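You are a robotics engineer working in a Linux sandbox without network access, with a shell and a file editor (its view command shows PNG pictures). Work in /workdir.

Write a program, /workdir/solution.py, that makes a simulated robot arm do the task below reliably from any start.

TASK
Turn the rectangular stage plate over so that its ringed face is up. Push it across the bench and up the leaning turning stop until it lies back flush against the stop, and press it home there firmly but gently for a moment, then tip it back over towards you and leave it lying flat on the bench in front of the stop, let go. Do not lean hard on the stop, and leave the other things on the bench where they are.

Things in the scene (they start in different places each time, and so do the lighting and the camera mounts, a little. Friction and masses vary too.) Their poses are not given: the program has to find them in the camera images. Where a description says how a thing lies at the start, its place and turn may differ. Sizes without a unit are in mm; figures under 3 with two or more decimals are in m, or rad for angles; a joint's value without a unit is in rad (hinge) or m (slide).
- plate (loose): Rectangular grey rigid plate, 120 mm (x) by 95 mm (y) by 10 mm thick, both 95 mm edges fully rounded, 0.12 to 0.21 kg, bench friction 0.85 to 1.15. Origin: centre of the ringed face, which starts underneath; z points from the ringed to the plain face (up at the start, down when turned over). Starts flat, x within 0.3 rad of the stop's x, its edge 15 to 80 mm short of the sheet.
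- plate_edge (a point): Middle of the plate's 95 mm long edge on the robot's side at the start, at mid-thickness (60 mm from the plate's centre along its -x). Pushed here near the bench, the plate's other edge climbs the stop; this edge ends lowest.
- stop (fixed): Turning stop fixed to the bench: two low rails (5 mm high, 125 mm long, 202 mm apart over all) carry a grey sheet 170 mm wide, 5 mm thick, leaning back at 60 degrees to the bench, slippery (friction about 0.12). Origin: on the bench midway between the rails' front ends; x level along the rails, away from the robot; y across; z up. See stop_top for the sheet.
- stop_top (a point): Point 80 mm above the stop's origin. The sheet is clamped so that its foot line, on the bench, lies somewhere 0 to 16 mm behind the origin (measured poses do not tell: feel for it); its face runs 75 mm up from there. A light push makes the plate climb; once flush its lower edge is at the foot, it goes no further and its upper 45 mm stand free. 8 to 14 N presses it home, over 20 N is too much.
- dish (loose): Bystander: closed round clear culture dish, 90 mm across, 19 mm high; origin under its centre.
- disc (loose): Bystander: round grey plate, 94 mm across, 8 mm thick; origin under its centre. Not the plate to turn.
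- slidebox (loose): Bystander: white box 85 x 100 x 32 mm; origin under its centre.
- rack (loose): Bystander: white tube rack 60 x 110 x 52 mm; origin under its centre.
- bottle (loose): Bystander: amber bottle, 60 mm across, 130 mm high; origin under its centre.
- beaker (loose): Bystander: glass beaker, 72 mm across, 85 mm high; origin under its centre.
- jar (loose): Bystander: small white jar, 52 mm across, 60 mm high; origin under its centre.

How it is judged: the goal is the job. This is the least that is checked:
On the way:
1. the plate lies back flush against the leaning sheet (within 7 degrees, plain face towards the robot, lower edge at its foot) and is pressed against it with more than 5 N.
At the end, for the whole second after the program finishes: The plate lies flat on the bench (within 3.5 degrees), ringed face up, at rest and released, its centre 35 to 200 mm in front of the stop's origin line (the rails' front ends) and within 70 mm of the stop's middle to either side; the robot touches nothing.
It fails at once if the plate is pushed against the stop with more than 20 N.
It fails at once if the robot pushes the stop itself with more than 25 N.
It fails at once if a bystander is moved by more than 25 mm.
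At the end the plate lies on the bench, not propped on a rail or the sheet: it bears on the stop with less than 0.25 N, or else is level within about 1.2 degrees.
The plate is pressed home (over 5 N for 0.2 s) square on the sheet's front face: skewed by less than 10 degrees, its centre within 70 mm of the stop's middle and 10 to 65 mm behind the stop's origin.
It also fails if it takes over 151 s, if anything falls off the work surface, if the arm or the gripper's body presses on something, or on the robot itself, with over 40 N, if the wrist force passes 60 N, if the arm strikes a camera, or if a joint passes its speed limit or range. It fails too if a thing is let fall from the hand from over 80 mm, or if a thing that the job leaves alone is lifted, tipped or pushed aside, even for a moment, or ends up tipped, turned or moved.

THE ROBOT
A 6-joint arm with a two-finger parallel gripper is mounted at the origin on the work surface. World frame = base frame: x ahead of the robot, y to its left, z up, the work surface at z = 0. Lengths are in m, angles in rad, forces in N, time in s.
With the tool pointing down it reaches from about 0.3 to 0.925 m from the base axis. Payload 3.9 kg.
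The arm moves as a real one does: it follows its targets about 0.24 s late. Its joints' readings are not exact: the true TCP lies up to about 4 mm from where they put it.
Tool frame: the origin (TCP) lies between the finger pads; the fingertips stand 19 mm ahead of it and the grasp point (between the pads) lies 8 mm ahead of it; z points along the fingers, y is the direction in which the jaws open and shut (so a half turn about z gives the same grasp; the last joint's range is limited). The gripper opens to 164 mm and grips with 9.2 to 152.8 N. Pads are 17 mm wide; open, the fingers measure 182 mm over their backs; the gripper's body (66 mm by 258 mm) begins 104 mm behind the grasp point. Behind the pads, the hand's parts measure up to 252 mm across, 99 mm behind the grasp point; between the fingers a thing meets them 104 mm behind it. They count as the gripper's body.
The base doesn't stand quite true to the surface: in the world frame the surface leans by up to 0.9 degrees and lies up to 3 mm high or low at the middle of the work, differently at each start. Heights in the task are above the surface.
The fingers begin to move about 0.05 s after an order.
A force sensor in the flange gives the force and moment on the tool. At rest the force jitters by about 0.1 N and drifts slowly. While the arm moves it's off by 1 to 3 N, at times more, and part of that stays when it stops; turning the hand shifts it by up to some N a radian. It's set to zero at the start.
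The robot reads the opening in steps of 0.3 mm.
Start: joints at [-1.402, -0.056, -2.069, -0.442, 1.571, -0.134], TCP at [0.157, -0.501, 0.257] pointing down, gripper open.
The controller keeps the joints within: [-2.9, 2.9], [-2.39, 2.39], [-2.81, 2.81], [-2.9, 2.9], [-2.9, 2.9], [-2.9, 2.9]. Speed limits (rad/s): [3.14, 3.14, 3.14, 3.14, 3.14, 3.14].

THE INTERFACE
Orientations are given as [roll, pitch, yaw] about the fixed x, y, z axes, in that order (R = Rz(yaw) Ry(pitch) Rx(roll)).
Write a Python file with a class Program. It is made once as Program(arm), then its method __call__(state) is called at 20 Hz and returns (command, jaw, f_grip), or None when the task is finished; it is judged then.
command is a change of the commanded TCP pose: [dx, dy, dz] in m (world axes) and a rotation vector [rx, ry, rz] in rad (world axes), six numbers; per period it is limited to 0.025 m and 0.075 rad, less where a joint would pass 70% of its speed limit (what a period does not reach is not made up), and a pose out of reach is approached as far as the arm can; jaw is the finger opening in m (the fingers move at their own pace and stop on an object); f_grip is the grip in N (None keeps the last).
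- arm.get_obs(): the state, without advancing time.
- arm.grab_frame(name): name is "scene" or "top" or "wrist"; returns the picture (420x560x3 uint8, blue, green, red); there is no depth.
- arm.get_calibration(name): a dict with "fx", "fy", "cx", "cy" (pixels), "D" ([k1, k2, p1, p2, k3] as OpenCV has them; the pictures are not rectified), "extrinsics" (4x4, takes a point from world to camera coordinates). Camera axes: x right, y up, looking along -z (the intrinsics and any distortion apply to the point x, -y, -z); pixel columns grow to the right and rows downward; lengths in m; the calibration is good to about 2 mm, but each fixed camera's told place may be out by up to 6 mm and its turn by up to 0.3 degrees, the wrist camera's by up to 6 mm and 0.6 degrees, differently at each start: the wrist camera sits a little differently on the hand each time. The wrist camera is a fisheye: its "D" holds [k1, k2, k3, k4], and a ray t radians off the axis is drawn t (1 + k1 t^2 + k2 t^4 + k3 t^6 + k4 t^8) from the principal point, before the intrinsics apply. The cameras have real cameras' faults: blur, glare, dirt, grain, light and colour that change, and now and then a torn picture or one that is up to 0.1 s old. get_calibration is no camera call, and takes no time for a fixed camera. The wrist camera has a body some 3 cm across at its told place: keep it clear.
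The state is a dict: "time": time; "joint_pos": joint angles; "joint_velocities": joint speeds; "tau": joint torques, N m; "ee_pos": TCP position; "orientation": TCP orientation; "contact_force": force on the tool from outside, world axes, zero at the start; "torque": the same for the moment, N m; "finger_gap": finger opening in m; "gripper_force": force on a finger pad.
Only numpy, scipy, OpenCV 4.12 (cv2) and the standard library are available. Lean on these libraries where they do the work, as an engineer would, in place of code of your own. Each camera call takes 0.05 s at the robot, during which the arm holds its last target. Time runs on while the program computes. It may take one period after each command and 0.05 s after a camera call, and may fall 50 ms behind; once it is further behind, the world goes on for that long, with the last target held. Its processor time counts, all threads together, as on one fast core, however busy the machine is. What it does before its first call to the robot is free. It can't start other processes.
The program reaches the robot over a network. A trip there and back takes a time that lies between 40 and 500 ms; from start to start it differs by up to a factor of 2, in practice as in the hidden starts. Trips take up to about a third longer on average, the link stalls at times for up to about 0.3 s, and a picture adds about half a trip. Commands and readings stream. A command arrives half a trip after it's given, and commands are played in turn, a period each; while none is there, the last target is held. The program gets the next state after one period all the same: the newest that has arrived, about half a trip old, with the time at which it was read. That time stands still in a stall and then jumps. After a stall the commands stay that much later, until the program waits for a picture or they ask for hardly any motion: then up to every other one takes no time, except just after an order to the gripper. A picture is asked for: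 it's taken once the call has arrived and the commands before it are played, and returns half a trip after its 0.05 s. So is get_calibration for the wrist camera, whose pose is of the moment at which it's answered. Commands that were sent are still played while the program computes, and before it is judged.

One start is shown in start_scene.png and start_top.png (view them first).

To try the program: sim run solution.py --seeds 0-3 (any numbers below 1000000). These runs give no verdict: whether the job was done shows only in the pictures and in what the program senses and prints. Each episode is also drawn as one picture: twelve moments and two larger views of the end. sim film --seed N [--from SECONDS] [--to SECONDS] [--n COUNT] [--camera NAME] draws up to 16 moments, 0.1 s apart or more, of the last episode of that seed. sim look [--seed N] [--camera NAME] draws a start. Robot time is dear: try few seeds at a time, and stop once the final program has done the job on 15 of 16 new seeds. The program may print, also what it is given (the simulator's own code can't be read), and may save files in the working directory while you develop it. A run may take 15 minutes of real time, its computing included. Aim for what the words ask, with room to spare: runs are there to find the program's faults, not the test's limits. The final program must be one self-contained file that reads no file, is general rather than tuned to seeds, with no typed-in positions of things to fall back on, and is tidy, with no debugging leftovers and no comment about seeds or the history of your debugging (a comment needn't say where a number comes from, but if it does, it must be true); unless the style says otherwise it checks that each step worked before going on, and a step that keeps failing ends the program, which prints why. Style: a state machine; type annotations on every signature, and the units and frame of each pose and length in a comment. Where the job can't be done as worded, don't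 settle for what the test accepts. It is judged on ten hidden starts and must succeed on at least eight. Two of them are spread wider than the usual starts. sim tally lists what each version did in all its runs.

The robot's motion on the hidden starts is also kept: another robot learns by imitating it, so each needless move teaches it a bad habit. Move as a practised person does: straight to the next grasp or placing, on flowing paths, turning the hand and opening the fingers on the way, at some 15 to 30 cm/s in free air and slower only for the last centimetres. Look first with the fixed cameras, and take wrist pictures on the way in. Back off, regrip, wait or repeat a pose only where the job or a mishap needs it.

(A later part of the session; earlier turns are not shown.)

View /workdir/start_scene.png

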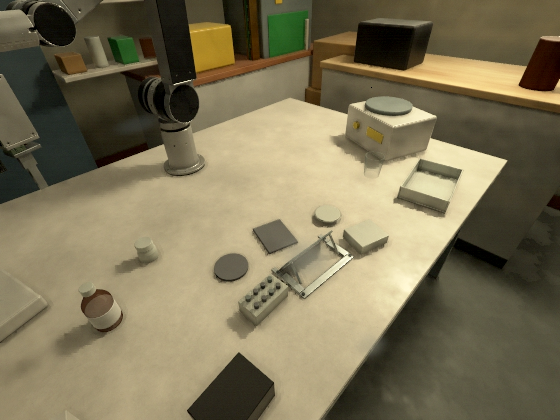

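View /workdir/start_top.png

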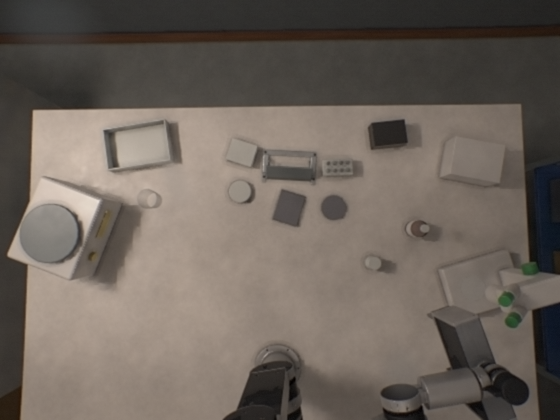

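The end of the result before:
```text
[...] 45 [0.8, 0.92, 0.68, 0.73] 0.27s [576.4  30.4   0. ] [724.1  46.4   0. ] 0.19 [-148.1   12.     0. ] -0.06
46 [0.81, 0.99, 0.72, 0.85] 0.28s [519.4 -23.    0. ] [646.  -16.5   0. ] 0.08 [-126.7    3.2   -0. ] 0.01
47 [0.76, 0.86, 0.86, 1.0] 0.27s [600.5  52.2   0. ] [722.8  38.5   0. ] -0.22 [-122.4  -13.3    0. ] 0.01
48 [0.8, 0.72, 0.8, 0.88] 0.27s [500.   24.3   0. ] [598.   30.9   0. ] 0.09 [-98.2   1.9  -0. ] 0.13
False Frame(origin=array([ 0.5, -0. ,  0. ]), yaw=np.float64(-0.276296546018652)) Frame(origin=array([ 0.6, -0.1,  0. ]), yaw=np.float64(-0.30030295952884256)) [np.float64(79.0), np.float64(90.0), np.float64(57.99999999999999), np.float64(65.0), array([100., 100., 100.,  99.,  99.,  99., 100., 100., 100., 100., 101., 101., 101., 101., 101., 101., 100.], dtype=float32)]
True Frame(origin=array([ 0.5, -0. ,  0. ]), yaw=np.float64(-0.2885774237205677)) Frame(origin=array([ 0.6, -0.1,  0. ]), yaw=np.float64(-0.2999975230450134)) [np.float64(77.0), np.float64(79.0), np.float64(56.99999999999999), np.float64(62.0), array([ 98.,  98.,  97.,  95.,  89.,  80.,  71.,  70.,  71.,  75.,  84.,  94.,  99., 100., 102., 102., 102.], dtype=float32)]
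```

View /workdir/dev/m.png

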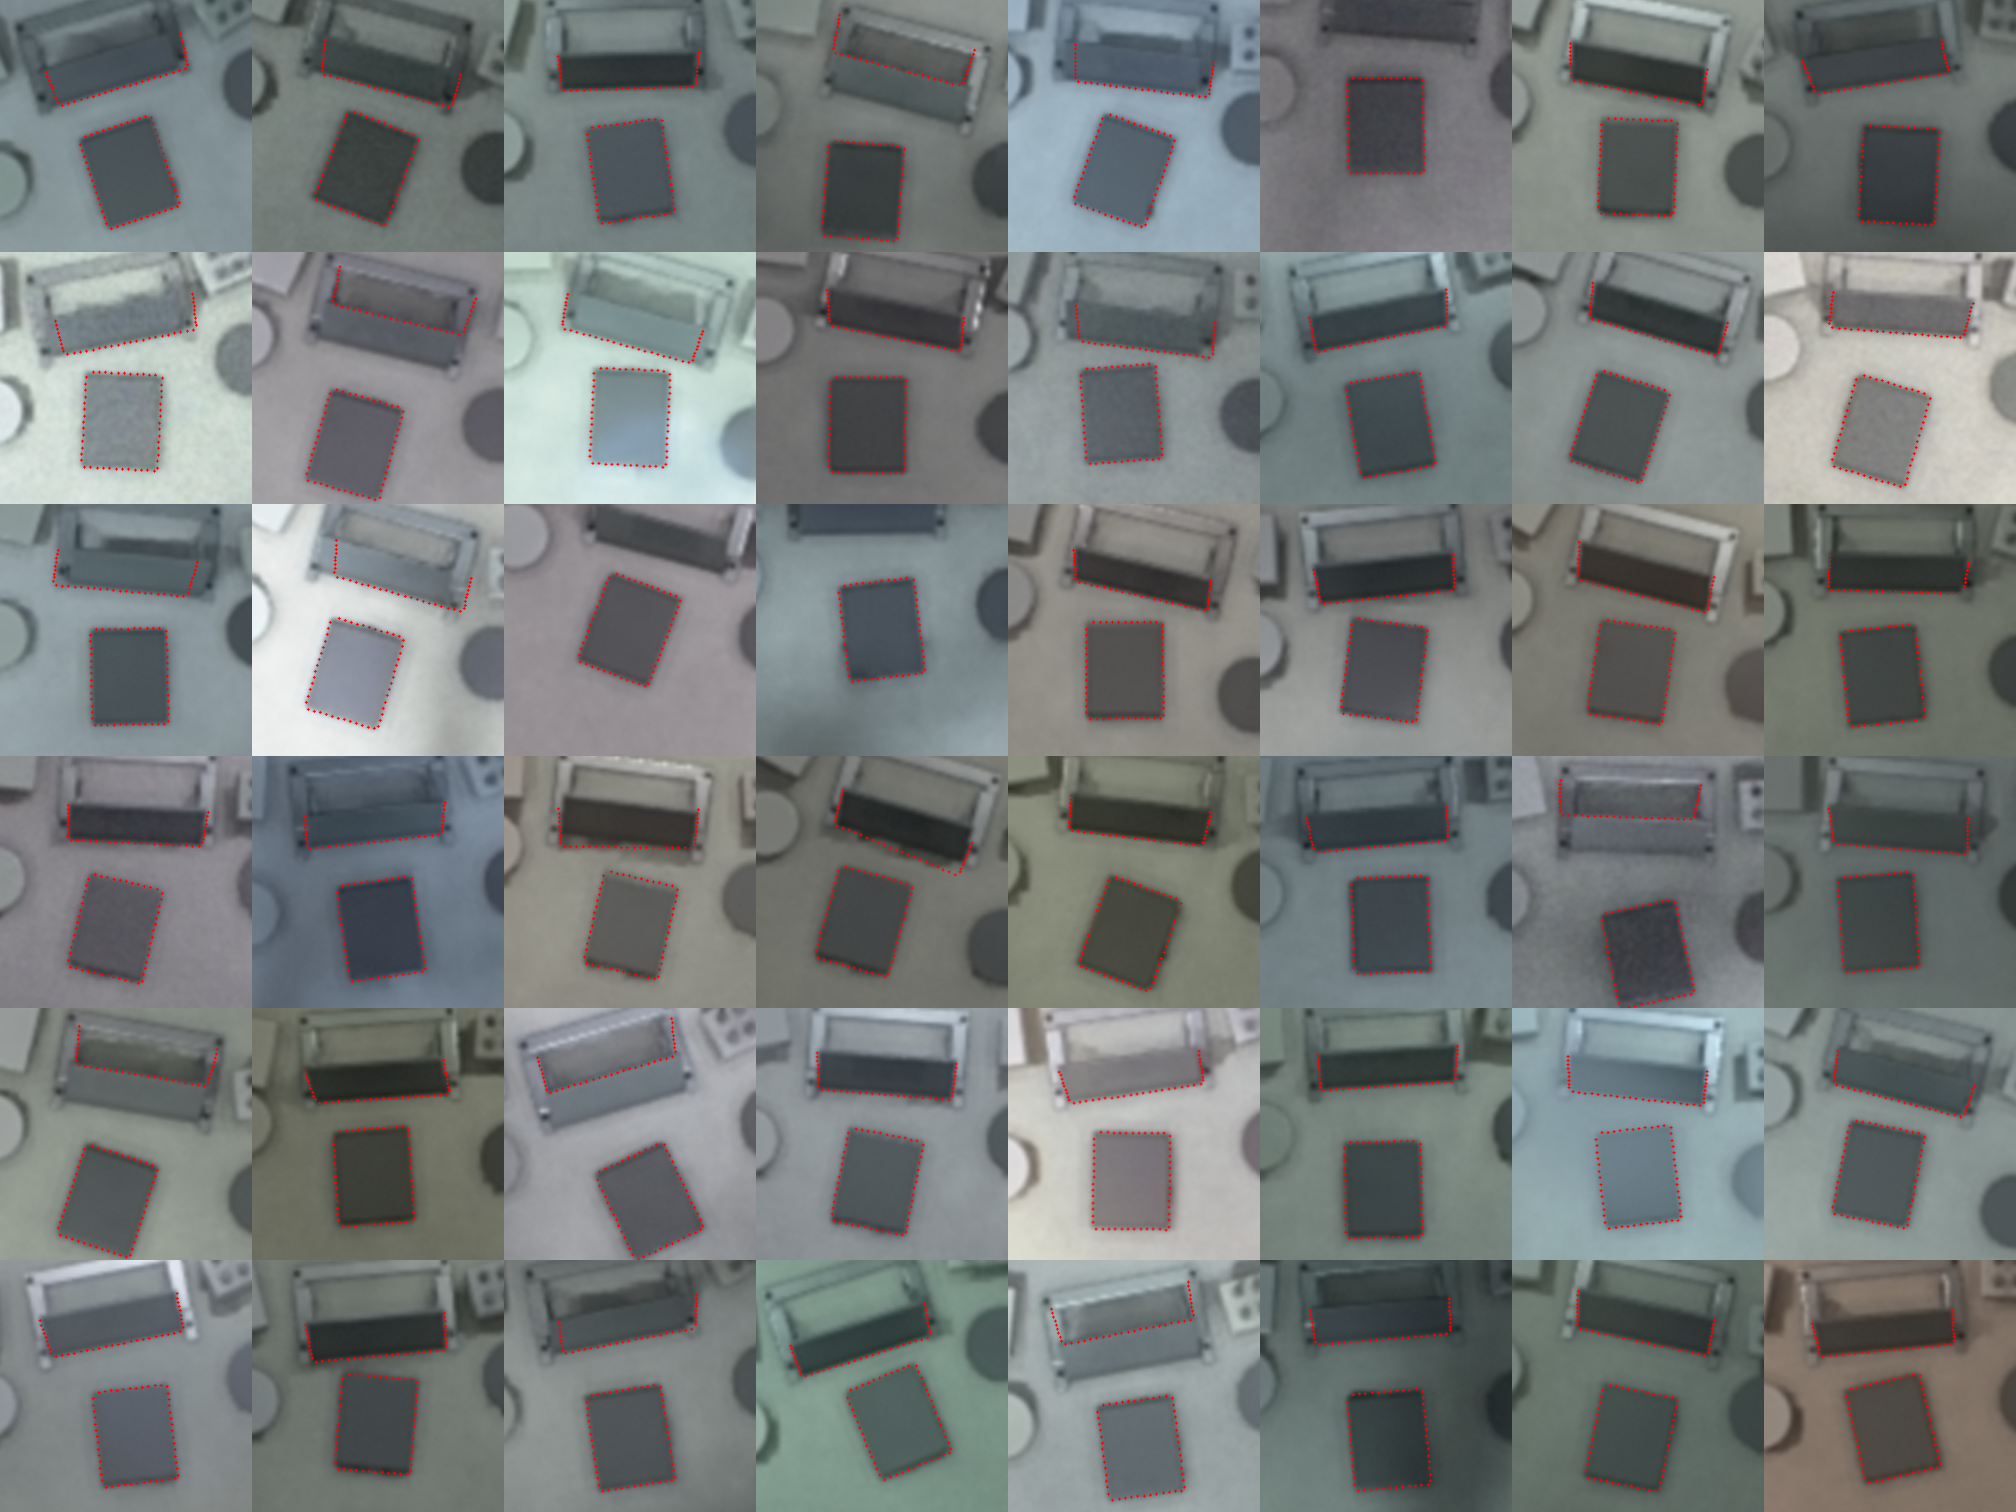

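```bash
cd /workdir; cat > dev/p1.py <<'E'
"""Turn the stage plate over against the leaning turning stop.

The fingertips push the plate up the sheet and press it home. The hand then pinches the plate's
free top end, swings it past the vertical and lowers it, letting it pivot between the pads.

Lengths are in m, angles in rad, forces in N and times in s. Frames:
  world  the robot's base frame;
  tool   origin at the TCP, z along the fingers, x towards the wrist camera;
  plate  origin on the bench under the plate's centre, x along its length, z up;
  stop   origin on the bench between the rails' front ends, x along the rails, z up;
  foot   the stop frame moved back to the sheet's foot line.
"""
from __future__ import annotations

from collections import deque
from dataclasses import dataclass, replace
from enum import Enum, auto
from typing import Any, Callable, Generator, Optional

import cv2
import numpy as np
from scipy.interpolate import BPoly, PchipInterpolator
from scipy.ndimage import map_coordinates
from scipy.optimize import least_squares, minimize
from scipy.spatial.transform import Rotation, Slerp

Array = np.ndarray

# The things (m, rad).
PLATE_LENGTH = 0.120
PLATE_WIDTH = 0.095
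EDGE_RADIUS = 0.005
RING_RADIUS = 0.029
SHEET_WIDTH = 0.170
SHEET_LENGTH = 0.075
SHEET_ANGLE = np.radians(60)
FOOT_RANGE = 0.016  # the foot line lies up to this far behind the stop's origin
SCREWS = np.array([(x, y, 0.007) for x in (0.021, 0.117) for y in (-0.095, 0.095)])  # stop frame

UP = np.array([0.0, 0.0, 1.0])


# ------------------------------------------------------------------------------------- geometry

@dataclass(frozen=True)
class Frame:
    """A level frame on the bench: origin (m, world) and heading of its x axis (rad, world)."""
    origin: Array
    yaw: float

    @property
    def axes(self) -> Array:
        """Columns: the frame's x, y and z axes (world)."""
        return Rotation.from_rotvec(self.yaw * UP).as_matrix()

    def to_world(self, points: Any) -> Array:
        """Points (m, this frame) in the world frame."""
        return self.origin + np.asarray(points) @ self.axes.T

    def to_local(self, points: Array) -> Array:
        """Points (m, world) in this frame."""
        return (points - self.origin) @ self.axes

    def moved(self, x: float = 0.0, y: float = 0.0, z: float = 0.0, yaw: float = 0.0) -> Frame:
        """This frame shifted along its own axes (m) and turned (rad)."""
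        return Frame(self.to_world([x, y, z]), self.yaw + yaw)


def plate_outline() -> Array:
    """Points round the flat plate as seen from above (m, plate frame), and at each the unit
    vectors along the outline and out of it."""
    x, y, top = PLATE_LENGTH / 2, PLATE_WIDTH / 2, 2 * EDGE_RADIUS
    ends = [[(side * x, t * y, EDGE_RADIUS), (0, 1, 0), (side, 0, 0)]
            for side in (-1, 1) for t in np.linspace(-0.9, 0.9, 22)]
    flanks = [[(t * x, side * y, top), (1, 0, 0), (0, side, 0)]
              for side in (-1, 1) for t in np.linspace(-0.9, 0.9, 28)]
    return np.array(ends + flanks).transpose(1, 0, 2)


OUTLINE, OUTLINE_ALONG, OUTLINE_OUTWARD = plate_outline()


# ----------------------------------------------------------------------------------- perception

class View:
    """One picture with its camera's calibration."""

    CELL = 0.0025  # m per cell of a bench map

    def __init__(self, picture: Array, calibration: dict[str, Any]) -> None:
        grey = cv2.cvtColor(picture, cv2.COLOR_BGR2GRAY).astype(np.float32)
        self.grey = cv2.GaussianBlur(grey, (0, 0), 0.7)
        self.extrinsics = np.asarray(calibration["extrinsics"])  # world to camera
        self.distortion = np.asarray(calibration["D"], float)
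        self.intrinsics = np.array([[calibration["fx"], 0, calibration["cx"]],
                                    [0, calibration["fy"], calibration["cy"]], [0, 0, 1]])
        self.dbg = []

    def project(self, points: Array) -> Array:
        """Pixels (column, row) of points (m, world)."""
        rays = (points @ self.extrinsics[:3, :3].T + self.extrinsics[:3, 3]) * [1, -1, -1]
        lens = cv2.fisheye if len(self.distortion) == 4 else cv2
        pixels = lens.projectPoints(rays.reshape(-1, 1, 3), np.zeros(3), np.zeros(3),
                                    self.intrinsics, self.distortion)[0]
        return pixels.reshape(*points.shape[:-1], 2)

    def brightness(self, pixels: Array) -> Array:
        """Grey values at pixels (column, row)."""
        return map_coordinates(self.grey, [pixels[..., 1], pixels[..., 0]], order=1, mode="nearest")

    def search(self, points: Array, weights: Callable[[Array], Array], features: Callable[[Array], Array],
               around: Frame, reach: tuple[float, float], turn: float) -> tuple[Frame, float]:
        """Place a pattern of points (m, its own frame) on a map of the bench, within reach (m, along
        x and y of `around`) and turn (rad) of `around`. `features` turns the map's log brightness
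        into channels, which `weights` weighs at each point, given the pattern's axes.
        Returns the best frame and its mean score per point."""
        radius = np.linalg.norm(points[:, :2], axis=1).max()
        rim = int(radius / self.CELL) + 2
        half = np.round(np.array(reach) / self.CELL).astype(int)
        x, y = np.mgrid[-half[0] - rim:half[0] + rim + 1, -half[1] - rim:half[1] + rim + 1] * self.CELL
        grid = around.to_world(np.dstack([x, y, np.full_like(x, points[:, 2].mean())]))
        channels = features(np.log(self.brightness(self.project(grid)) + 10))

        best, best_score = around, -np.inf
        for yaw in np.linspace(-turn, turn, 2 * int(turn * radius / self.CELL) + 3):
            axes = Frame(np.zeros(3), yaw).axes
            cells = np.round(points @ axes[:2].T / self.CELL).astype(int) + rim
            template = np.zeros((2 * rim + 1, 2 * rim + 1, channels.shape[2]), np.float32)
            np.add.at(template, tuple(cells.T), weights(axes) / len(points))
            _, score, _, (column, row) = cv2.minMaxLoc(cv2.matchTemplate(channels, template, cv2.TM_CCORR))
            if score > best_score:
                best = around.moved((row - half[0]) * self.CELL, (column - half[1]) * self.CELL, 0, yaw)
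                best_score = score
        return best, best_score

    def plate_edges(self, plate: Frame, span: float) -> tuple[Array, Array]:
        """The steepest dark-to-bright step within span pixels of each point of the plate's outline:
        its pixel, and the outline's unit normal there."""
        pixels, ahead, outside = (self.project(plate.to_world(OUTLINE + 0.001 * offset))
                                  for offset in (0, OUTLINE_ALONG, OUTLINE_OUTWARD))
        normals = (ahead - pixels) @ [[0, 1], [-1, 0]]
        normals *= np.sign(np.sum(normals * (outside - pixels), axis=1))[:, None]
        normals /= np.linalg.norm(normals, axis=1, keepdims=True)
        probes = pixels[:, None] + np.arange(-span, span + 0.05, 0.1)[:, None] * normals[:, None]
        step = 0.6 * normals[:, None]
        rise = self.brightness(probes + step) - self.brightness(probes - step)
        return probes[np.arange(len(probes)), rise.argmax(axis=1)], normals

    def find_plate(self, around: Frame, reach: tuple[float, float], turn: float,
                   height_play: float) -> Optional[Frame]:
        """The flat plate within reach (m) and turn (rad) of `around`, whose height is trusted to about
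        height_play (m). None if the picture doesn't bear it out."""
        def slopes(bench: Array) -> Array:
            slope = np.dstack(np.gradient(cv2.GaussianBlur(bench, (0, 0), 1.0)))
            return slope / (np.linalg.norm(slope, axis=2, keepdims=True) + 0.015)

        def normals_of(axes: Array) -> Array:
            return OUTLINE_OUTWARD @ axes[:2].T

        rough, score = self.search(OUTLINE, normals_of, slopes, around, reach, turn)
        change = np.zeros(4)  # x, y, z (m, plate frame), yaw (rad)
        for span in (3.5, 2.5):
            targets, normals = self.plate_edges(rough.moved(*change), span)

            def misfit(trial: Array) -> Array:
                pixels = self.project(rough.moved(*trial).to_world(OUTLINE))
                return np.r_[np.sum((pixels - targets) * normals, axis=1), 0.3 * trial[2] / height_play]

            fit = least_squares(misfit, change, loss="soft_l1", f_scale=0.3, ftol=1e-4,
                                x_scale=[0.001, 0.001, height_play, 0.01])
            change = fit.x
        self.dbg += [round(score, 2), round(float(np.mean(np.abs(fit.fun) < 1.2)), 2)]
        return rough.moved(*change) if score > 0.5 and np.mean(np.abs(fit.fun) < 1.2) > 0.5 else None

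    def find_stop(self, plate: Frame) -> Optional[Frame]:
        """The stop ahead of the flat plate, by its four dark screws; None if they aren't there."""
        def spots(bench: Array) -> Array:
            smooth = cv2.GaussianBlur(bench, (0, 0), 0.7)
            bars = [np.ones((1, 9), np.uint8), np.ones((9, 1), np.uint8),
                    np.eye(7, dtype=np.uint8), np.eye(7, dtype=np.uint8)[::-1].copy()]
            depth = np.min([cv2.morphologyEx(smooth, cv2.MORPH_BLACKHAT, bar) for bar in bars], axis=0)
            return (depth / (depth + 0.1))[..., None]

        def evenly(axes: Array) -> Array:
            return np.ones((len(SCREWS), 1))

        middle = SCREWS[:, 0].mean()
        ahead = plate.moved(PLATE_LENGTH / 2 + 0.05 + middle)
        frame, score = self.search(SCREWS - [middle, 0, 0], evenly, spots, ahead, (0.075, 0.12), 0.52)
        self.dbg += [round(score, 2)]
        return frame.moved(-middle) if score > 0.25 else None

    def find_foot(self, stop: Frame) -> Optional[Frame]:
        """The foot frame, from the step between the bright bench and the grey sheet; None if there
        is no such step."""
        along = np.arange(-0.006, FOOT_RANGE + 0.006, 0.00025)  # m, stop frame
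        across = np.linspace(-0.45, 0.45, 40) * SHEET_WIDTH
        x, y = np.meshgrid(along, across, indexing="ij")
        behind, before = (self.brightness(self.project(stop.to_world(np.dstack([x + dx, y, 0 * x]))))
                          for dx in (0.0015, -0.0015))
        contrast = np.mean(np.log((before + 10) / (behind + 10)), axis=1)
        self.dbg += [round(float(contrast.max()), 2), round(along[contrast.argmax()]*1e3, 1)]
        return stop.moved(along[contrast.argmax()]) if contrast.max() > 0.03 else None

    def shows_ring(self, plate: Frame) -> bool:
        """Whether the dark ring runs round the middle of the flat plate's upper face."""
        angle, radius = np.meshgrid(np.linspace(0, 2 * np.pi, 60, endpoint=False),
                                    RING_RADIUS + np.linspace(-0.008, 0.008, 17), indexing="ij")
        points = np.dstack([radius * np.cos(angle), radius * np.sin(angle), 0 * angle + 2 * EDGE_RADIUS])
        spokes = self.brightness(self.project(plate.to_world(points)))
        darkness = np.median(spokes[:, 4:-4].min(axis=1) / spokes[:, [0, -1]].mean(axis=1))
        self.dbg += [round(float(darkness), 2)]
        return bool(darkness < 0.9)
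E
cat > dev/t1.py <<'E'
import sys,time,pickle; sys.path.insert(0,'dev')
from p1 import *
np.set_printoptions(precision=1,suppress=True,linewidth=200)
c=pickle.load(open('dev/s0.pkl','rb'))['top_c']
T=[]
def draw(im,v,items,k=3,half=60):
    big=cv2.resize(im,None,fx=k,fy=k,interpolation=cv2.INTER_CUBIC); C=[]
    for o,f in items:
        if f is None: continue
        p=(v.project(f.to_world(o))+.5)*k; C.append(p.mean(0))
        for q in p[::1 if len(o)<9 else 2].astype(int): cv2.circle(big,tuple(q),7 if len(o)<9 else 1,(0,0,255),1)
    return cv2.getRectSubPix(big,(2*half*k,2*half*k),tuple(np.mean(C,0)) if C else (280*k,200*k))
for s in range(1,49):
    im=cv2.imread('dev/top/%d.png'%s); t=time.process_time(); v=View(im,c)
    p=v.find_plate(Frame(np.array([.55,0,0]),0),(.25,.35),.8,1e-5); f=p and v.find_stop(p); v.find_foot(f)
    print(s,v.dbg,'%.2fs'%(time.process_time()-t),*([p.origin*1e3,f.origin*1e3,'%.2f'%f.yaw,f.to_local(p.origin)*1e3,'%.2f'%(p.yaw-f.yaw)] if f else []))
    T.append(draw(im,v,[(OUTLINE,p),(SCREWS,f)],3,42))
cv2.imwrite('dev/m.png',np.vstack([np.hstack(T[i:i+8]) for i in range(0,48,8)]))
E
python3 dev/t1.py
```

View /workdir/dev/m.png

```text
1 [0.85, 0.98, 0.44, 0.15, np.float64(8.8)] 0.31s [559.   19.2   0. ] [656.7  33.9   0. ] 0.29 [-97.9  13.7   0. ] 0.02
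2 [0.85, 0.97, 0.45, 0.18, np.float64(13.8)] 0.29s [530.7  31.2   0. ] [619.7  23.3   0. ] -0.24 [-88.3 -13.9   0. ] -0.14
3 [0.82, 1.0, 0.35, 0.23, np.float64(5.5)] 0.29s [541.2 -64.3   0. ] [642.  -59.2   0. ] -0.00 [-100.8   -5.5    0. ] 0.14
4 [0.85, 1.0, 0.38, 0.11, np.float64(11.8)] 0.30s [578.5 -52.2   0. ] [672.3 -88.5   0. ] -0.28 [-100.2    8.5    0. ] 0.20
5 [0.84, 0.97, 0.57, 0.17, np.float64(3.0)] 0.29s [591.7  28.5   0. ] [694.4  21.5   0. ] -0.15 [-102.7   -8.     0. ] -0.20
6 [0.84, 1.0, 0.4, 0.13, np.float64(16.0)] 0.29s [ 593.3 -132.6    0. ] [ 688.7 -145.3    0. ] -0.12 [-96.2   1.4   0. ] 0.11
Traceback (most recent call last):
  File "/workdir/dev/t1.py", line 15, in <module>
    p=v.find_plate(Frame(np.array([.55,0,0]),0),(.25,.35),.8,1e-5); f=p and v.find_stop(p); v.find_foot(f)
                                                                                            ~~~~~~~~~~~^^^
  File "/workdir/dev/p1.py", line 199, in find_foot
    behind, before = (self.brightness(self.project(stop.to_world(np.dstack([x + dx, y, 0 * x]))))
    ^^^^^^^^^^^^^^
  File "/workdir/dev/p1.py", line 199, in <genexpr>
    behind, before = (self.brightness(self.project(stop.to_world(np.dstack([x + dx, y, 0 * x]))))
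                                                   ^^^^^^^^^^^^^
AttributeError: 'NoneType' object has no attribute 'to_world'
```

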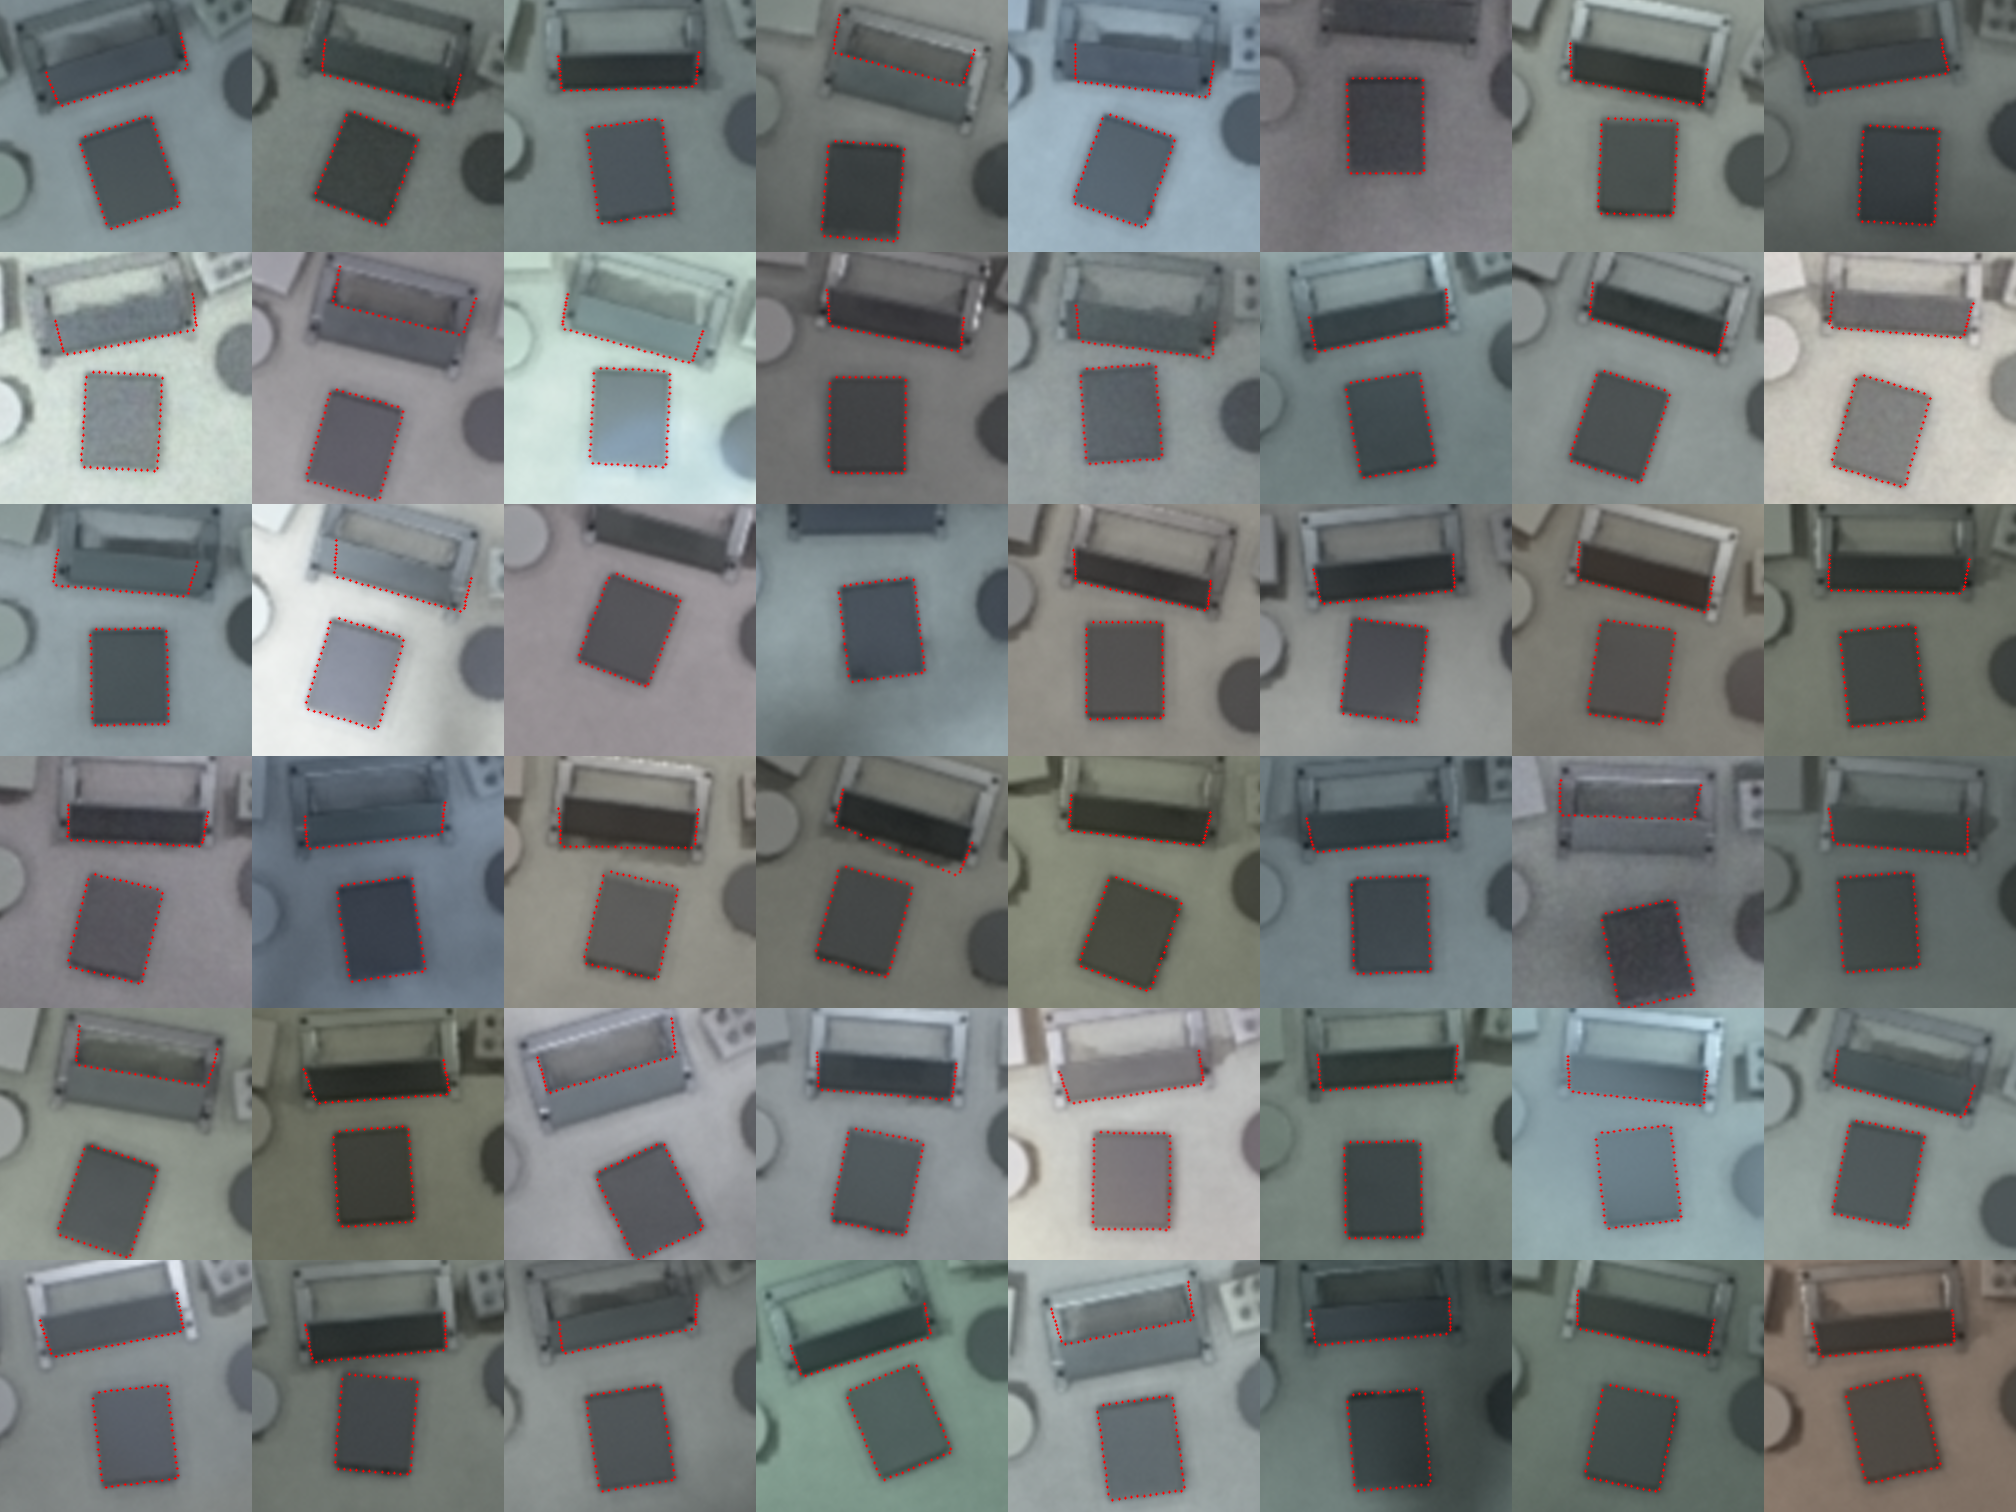

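```bash
cd /workdir; python3 - <<'E'
s=open('dev/p1.py').read()
a=s.index('def plate_outline'); b=s.index('# ----------------------------------------------------------------------------------- perception')
s=s[:a]+'''def sample_lines(lines: list[tuple[Any, Any]]) -> tuple[Array, Array]:
    """Points about 4 mm apart inside straight lines, each given by its two ends (m), and at each
    point the level unit normal to the line's right."""
    points, normals = [], []
    for start, end in np.array(lines, float):
        length = float(np.linalg.norm(end - start))
        inner = np.linspace(start, end, round(length / 0.004) + 1)[1:-1]
        points.extend(inner)
        normals.extend([np.cross(end - start, UP) / length] * len(inner))
    return np.array(points), np.array(normals)


def plate_outline() -> tuple[Array, Array]:
    """Points round the flat plate as seen from above (m, plate frame) and their outward normals."""
    x, y, middle, top = PLATE_LENGTH / 2, PLATE_WIDTH / 2, EDGE_RADIUS, 2 * EDGE_RADIUS
    ends = [((s * x, -s * y, middle), (s * x, s * y, middle)) for s in (-1, 1)]
    flanks = [((s * x, s * y, top), (-s * x, s * y, top)) for s in (-1, 1)]
    return sample_lines(ends + flanks)


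OUTLINE, OUTWARD = plate_outline()


'''+s[b:]
s=s.replace('''# ----------------------------------------------------------------------------------- perception
''','''# ----------------------------------------------------------------------------------- perception

@dataclass(frozen=True)
class Marks:
    """Marks of one kind on a thing: their places (m, its own frame), normals and joint weight.
    A "step" is brighter on its normal's side, a "line" is an edge of either sign, a "spot" is dark."""
    kind: str
    points: Array
    normals: Array
    weight: float

    def channels(self, axes: Array) -> Array:
        """Each mark's weights on the channels of `bench_features`, the thing being turned by axes."""
        x, y = axes[:2] @ self.normals.T
        zero = np.zeros_like(x)
        columns = {"step": (x, y, zero, zero, zero), "line": (zero, zero, x * x - y * y, 2 * x * y, zero),
                   "spot": (zero, zero, zero, zero, zero + 1)}[self.kind]
        return np.column_stack(columns) * self.weight / len(x)


def bench_features(bench: Array) -> Array:
    """Channels of a map of grey values, each within +-1: the slope (2), its direction regardless
    of sign (2), and how much of a small dark spot there is."""
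    smooth = cv2.GaussianBlur(np.log(bench + 10), (0, 0), 0.8)
    slope = np.array(np.gradient(smooth))
    x, y = slope / (np.linalg.norm(slope, axis=0) + 0.015)
    bars = [np.ones((1, 9)), np.ones((9, 1)), np.eye(7), np.eye(7)[::-1]]
    depth = np.min([cv2.morphologyEx(smooth, cv2.MORPH_BLACKHAT, bar.astype(np.uint8)) for bar in bars], axis=0)
    return np.dstack([x, y, x * x - y * y, 2 * x * y, depth / (depth + 0.1)])


def stop_marks() -> list[Marks]:
    """What shows of the stop from above (m, stop frame): the band where the sheet's foot may lie,
    the edges of the rails and their cross bar, and four screws."""
    foot_lines = [((x, SHEET_WIDTH / 2, 0), (x, -SHEET_WIDTH / 2, 0)) for x in np.linspace(0, FOOT_RANGE, 5)]
    rails = [((0, y, 0.005), (0.125, y, 0.005)) for y in (-0.101, 0.101)]
    cross_bar = [((x, -y, 0.005), (x, y, 0.005)) for x, y in ((0.104, 0.080), (0.125, 0.101))]
    screws = np.array([(x, y, 0.007) for x in (0.021, 0.117) for y in (-0.095, 0.095)])
    return [Marks("step", *sample_lines(foot_lines), 0.4), Marks("line", *sample_lines(rails + cross_bar), 0.5),
            Marks("spot", screws, np.zeros_like(screws), 0.6)]


PLATE_MARKS = [Marks("step", OUTLINE, OUTWARD, 1.0)]
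STOP_MARKS = stop_marks()

''')
s=s.replace('SCREWS = np.array([(x, y, 0.007) for x in (0.021, 0.117) for y in (-0.095, 0.095)])  # stop frame\n','')
a=s.index('    def search('); b=s.index('    def plate_edges')
s=s[:a]+'''    def search(self, marks: list[Marks], around: Frame, reach: tuple[float, float],
               turn: float) -> tuple[Frame, float]:
        """Match a thing's marks to a map of the bench, within reach (m, along x and y of `around`)
        and turn (rad) of `around`. Returns the thing's best frame and its score."""
        points = np.vstack([m.points for m in marks])
        centre = points.mean(axis=0)
        radius = np.linalg.norm(points - centre, axis=1).max()
        rim = int(radius / self.CELL) + 2
        half = np.round(np.array(reach) / self.CELL).astype(int)
        x, y = np.mgrid[-half[0] - rim:half[0] + rim + 1, -half[1] - rim:half[1] + rim + 1] * self.CELL
        features = bench_features(self.brightness(self.project(around.to_world(centre + np.dstack([x, y, 0 * x])))))

        best, best_score = around, -np.inf
        for yaw in np.linspace(-turn, turn, 2 * int(turn * radius / self.CELL) + 3):
            axes = Frame(np.zeros(3), yaw).axes
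            cells = np.round((points - centre) @ axes[:2].T / self.CELL).astype(int) + rim
            template = np.zeros((2 * rim + 1, 2 * rim + 1, features.shape[2]), np.float32)
            np.add.at(template, tuple(cells.T), np.vstack([m.channels(axes) for m in marks]))
            scores = sum(cv2.matchTemplate(features[..., c], template[..., c], cv2.TM_CCORR)
                         for c in np.flatnonzero(template.any(axis=(0, 1))))
            _, score, _, (column, row) = cv2.minMaxLoc(scores)
            if score > best_score:
                shift = np.array([row - half[0], column - half[1], 0]) * self.CELL
                best, best_score = around.moved(*(centre + shift), yaw).moved(*-centre), score
        return best, best_score

'''+s[b:]
s=s.replace('(0, OUTLINE_ALONG, OUTLINE_OUTWARD)','(0, np.cross(UP, OUTWARD), OUTWARD)')
a=s.index('        def slopes('); b=s.index('        change = np.zeros(4)')
s=s[:a]+'        rough, score = self.search(PLATE_MARKS, around, reach, turn)\n'+s[b:]
a=s.index('    def find_stop('); b=s.index('    def find_foot')
s=s[:a]+'''    def find_stop(self, plate: Frame) -> Optional[Frame]:
        """The stop ahead of the flat plate; None if it isn't there."""
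        stop, score = self.search(STOP_MARKS, plate.moved(PLATE_LENGTH / 2 + 0.045), (0.07, 0.11), 0.52)
        self.dbg += [round(score, 2)]
        return stop if score > 0.25 else None

'''+s[b:]
s=s.replace("round(along[contrast.argmax()]*1e3, 1)","round(float(along[contrast.argmax()])*1e3, 1)")
open('dev/p1.py','w').write(s)
E
sed -i 's/(SCREWS,f)/(STOP_MARKS[2].points,f)/; s/; v.find_foot(f)/; f and v.find_foot(f)/' dev/t1.py; rm dev/m.png; python3 dev/t1.py
```

View /workdir/dev/m.png

```text
1 [0.85, 0.99, 0.78, 0.15, 9.0] 0.48s [558.9  19.4   0. ] [655.9  36.4   0. ] 0.27 [-98.    9.5   0. ] 0.04
2 [0.85, 0.95, 0.84, 0.18, 11.3] 0.46s [530.8  31.    0. ] [622.5  24.    0. ] -0.26 [-90.4 -17.1   0. ] -0.12
3 [0.82, 1.0, 0.64, 0.24, 9.0] 0.45s [541.2 -64.2   0. ] [637.  -62.7   0. ] 0.03 [-95.8   1.5   0. ] 0.10
4 [0.85, 1.0, 0.67, 0.1, 12.0] 0.45s [578.4 -52.3   0. ] [671.5 -91.    0. ] -0.30 [-100.3    9.8    0. ] 0.21
5 [0.84, 0.98, 0.75, 0.17, 3.5] 0.46s [591.7  28.5   0. ] [693.9  21.6   0. ] -0.13 [-102.2   -6.8    0. ] -0.21
6 [0.85, 1.0, 0.74, 0.14, 16.3] 0.44s [ 593.3 -132.6    0. ] [ 688.4 -146.3    0. ] -0.10 [-96.   4.  -0.] 0.10
7 [0.85, 1.0, 0.6, 0.21, 8.3] 0.45s [613.7  80.6   0. ] [701.9  83.7   0. ] -0.20 [-85.9 -20.2   0. ] 0.15
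8 [0.83, 0.95, 0.7, 0.15, 12.3] 0.45s [491.1 126.5   0. ] [595.6 141.6   0. ] 0.16 [-105.5    1.6   -0. ] -0.21
9 [0.82, 0.97, 0.75, 0.15, 13.8] 0.46s [558.2   0.5   0. ] [642.3   2.1   0. ] 0.19 [-82.9  14.5   0. ] -0.25
10 [0.83, 1.0, 0.7, 0.13, 9.8] 0.45s [600.9 -85.6   0. ] [ 705.6 -119.7    0. ] -0.27 [-109.9    5.5   -0. ] -0.02
11 [0.82, 1.0, 0.59, 0.12, 4.5] 0.44s [545.5 -53.    0. ] [628.6 -61.    0. ] -0.27 [-82.3 -14.5   0. ] 0.21
12 [0.85, 1.0, 0.62, 0.19, 7.8] 0.45s [542.3 163.    0. ] [645.5 134.    0. ] -0.22 [-107.1    5.8   -0. ] 0.21
13 [0.82, 1.0, 0.6, 0.14, 5.3] 0.45s [599.2 114.8   0. ] [678.6 101.4   0. ] -0.12 [-80.5   3.7   0. ] 0.19
14 [0.84, 1.0, 0.62, 0.19, 12.5] 0.46s [576.3 -99.3   0. ] [674.  -92.7   0. ] 0.20 [-97.1  13.    0. ] -0.04
15 [0.86, 1.0, 0.62, 0.26, 16.8] 0.45s [548.6  67.5   0. ] [646.6  29.2   0. ] -0.30 [-104.9    7.9   -0. ] -0.02
16 [0.83, 0.98, 0.62, 0.17, 9.8] 0.45s [ 517.3 -133.2    0. ] [ 631.3 -157.1    0. ] -0.09 [-115.6   14.     0. ] -0.21
17 [0.87, 1.0, 0.73, 0.13, 4.8] 0.46s [ 528.7 -202.3    0. ] [ 631.5 -209.3    0. ] -0.11 [-103.    -4.5   -0. ] 0.12
18 [0.83, 1.0, 0.71, 0.14, 17.0] 0.47s [582.  114.3   0. ] [671.3  81.2   0. ] -0.27 [-94.9   7.7  -0. ] -0.02
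19 [0.85, 0.96, 0.64, 0.18, 10.5] 0.46s [588.9 156.2   0. ] [671.3 126.4   0. ] -0.29 [-87.5   5.2  -0. ] -0.08
20 [0.85, 0.98, 0.68, 0.15, 7.3] 0.46s [502.1 -54.5   0. ] [613.9 -39.5   0. ] -0.01 [-111.7  -15.6    0. ] 0.12
21 [0.86, 1.0, 0.64, 0.25, 13.0] 0.46s [448.2 156.8   0. ] [529.6 140.6   0. ] -0.25 [-82.9  -4.2  -0. ] 0.25
22 [0.85, 1.0, 0.65, 0.22, 10.8] 0.46s [568.8  16.3   0. ] [652.4   9.9   0. ] 0.10 [-82.6  14.5  -0. ] -0.23
23 [0.8, 1.0, 0.6, 0.22, 11.8] 0.45s [621.1  90.8   0. ] [708.7  82.8   0. ] -0.26 [-86.6 -15.2  -0. ] 0.12
24 [0.84, 1.0, 0.72, 0.21, 9.8] 0.46s [538.5 -97.1   0. ] [ 635.7 -112.2    0. ] -0.04 [-97.8  11.    0. ] 0.13
25 [0.82, 1.0, 0.6, 0.2, 8.8] 0.48s [532.7 -54.9   0. ] [632.8 -80.7   0. ] -0.05 [-101.2   20.8   -0. ] -0.19
26 [0.84, 1.0, 0.71, 0.12, 14.5] 0.45s [ 465.7 -143.2   -0. ] [ 561.3 -141.5   -0. ] 0.09 [-95.4   7.1  -0. ] 0.04
27 [0.81, 0.98, 0.67, 0.14, 14.3] 0.46s [645.7 -55.5   0. ] [737.6 -48.4   0. ] -0.14 [-90.  -19.7   0. ] -0.10
28 [0.83, 1.0, 0.54, 0.15, 6.3] 0.46s [583.2  24.9   0. ] [675.6 -15.9   0. ] -0.29 [-100.3   12.2    0. ] 0.02
29 [0.84, 0.93, 0.65, 0.25, 8.5] 0.46s [506.7 -79.5   0. ] [619.  -89.2   0. ] -0.12 [-112.6   -4.1    0. ] -0.23
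30 [0.85, 0.9, 0.68, 0.2, 12.8] 0.46s [525.8   7.2   0. ] [613.1  16.9   0. ] 0.08 [-87.9  -2.4  -0. ] -0.06
31 [0.82, 0.97, 0.8, 0.08, 11.8] 0.46s [ 465.1 -143.3    0. ] [ 578.5 -130.     0. ] -0.05 [-112.6  -19.5    0. ] 0.25
32 [0.81, 1.0, 0.62, 0.12, 11.3] 0.45s [577.9 130.2   0. ] [660.1 107.3   0. ] -0.09 [-83.9  15.5  -0. ] 0.15
33 [0.84, 1.0, 0.76, 0.11, 10.0] 0.45s [582.2 -48.5   0. ] [684.3 -75.6   0. ] -0.19 [-105.3    7.7    0. ] -0.13
34 [0.86, 1.0, 0.63, 0.25, 13.3] 0.45s [524.5 207.6   0. ] [610.1 201.7   0. ] 0.05 [-85.2  10.   -0. ] 0.02
35 [0.84, 0.99, 0.63, 0.11, 3.3] 0.46s [ 564.1 -129.9    0. ] [675.6 -95.8   0. ] 0.28 [-116.6   -2.2    0. ] 0.15
36 [0.84, 1.0, 0.61, 0.18, 13.0] 0.46s [602.    0.6   0. ] [700.8  -4.    0. ] -0.11 [-98.8  -6.3   0. ] -0.10
37 [0.81, 0.83, 0.6, 0.13, 9.0] 0.46s [475.3  84.2   0. ] [575.8  80.4   0. ] 0.13 [-99.1  17.2   0. ] -0.15
38 [0.87, 1.0, 0.68, 0.22, 14.5] 0.46s [533.1 -87.3   0. ] [650.8 -96.4   0. ] 0.07 [-116.8   16.8    0. ] -0.06
39 [0.75, 1.0, 0.54, 0.08, 10.8] 0.46s [553.3  22.    0. ] [641.8  25.9   0. ] -0.10 [-87.7 -13.1  -0. ] 0.21
40 [0.86, 1.0, 0.69, 0.17, 13.5] 0.45s [520.6 -24.9   0. ] [601.  -43.9   0. ] -0.26 [-82.6  -2.3  -0. ] 0.06
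41 [0.79, 0.98, 0.61, 0.12, 12.3] 0.45s [622.6  63.6   0. ] [729.   81.1   0. ] 0.21 [-107.8    4.7   -0. ] -0.10
42 [0.81, 0.96, 0.56, 0.19, 7.5] 0.46s [627.9  38.2   0. ] [708.7  36.9   0. ] 0.07 [-80.4   6.7  -0. ] -0.15
43 [0.83, 0.99, 0.67, 0.15, 10.0] 0.47s [ 461.3 -163.4    0. ] [ 570.9 -152.1    0. ] 0.18 [-109.8    8.4    0. ] -0.04
44 [0.81, 0.96, 0.62, 0.23, 10.0] 0.45s [520.1 -62.2   0. ] [594.  -24.5   0. ] 0.29 [-81.7 -14.7   0. ] 0.10
45 [0.8, 0.97, 0.65, 0.11, 9.0] 0.46s [576.4  30.4   0. ] [666.4  36.8   0. ] 0.18 [-89.6  10.3  -0. ] -0.06
46 [0.81, 0.99, 0.65, 0.13, 15.0] 0.45s [519.4 -23.    0. ] [631.6 -15.4   0. ] 0.06 [-112.5   -0.5    0. ] 0.02
47 [0.77, 0.91, 0.58, 0.16, 13.3] 0.45s [600.6  52.3   0. ] [711.   42.6   0. ] -0.23 [-109.7  -15.5    0. ] 0.02
48 [0.81, 0.84, 0.63, 0.2, 12.5] 0.45s [500.   24.5   0. ] [586.5  29.3   0. ] 0.08 [-86.5   2.4   0. ] 0.13
```

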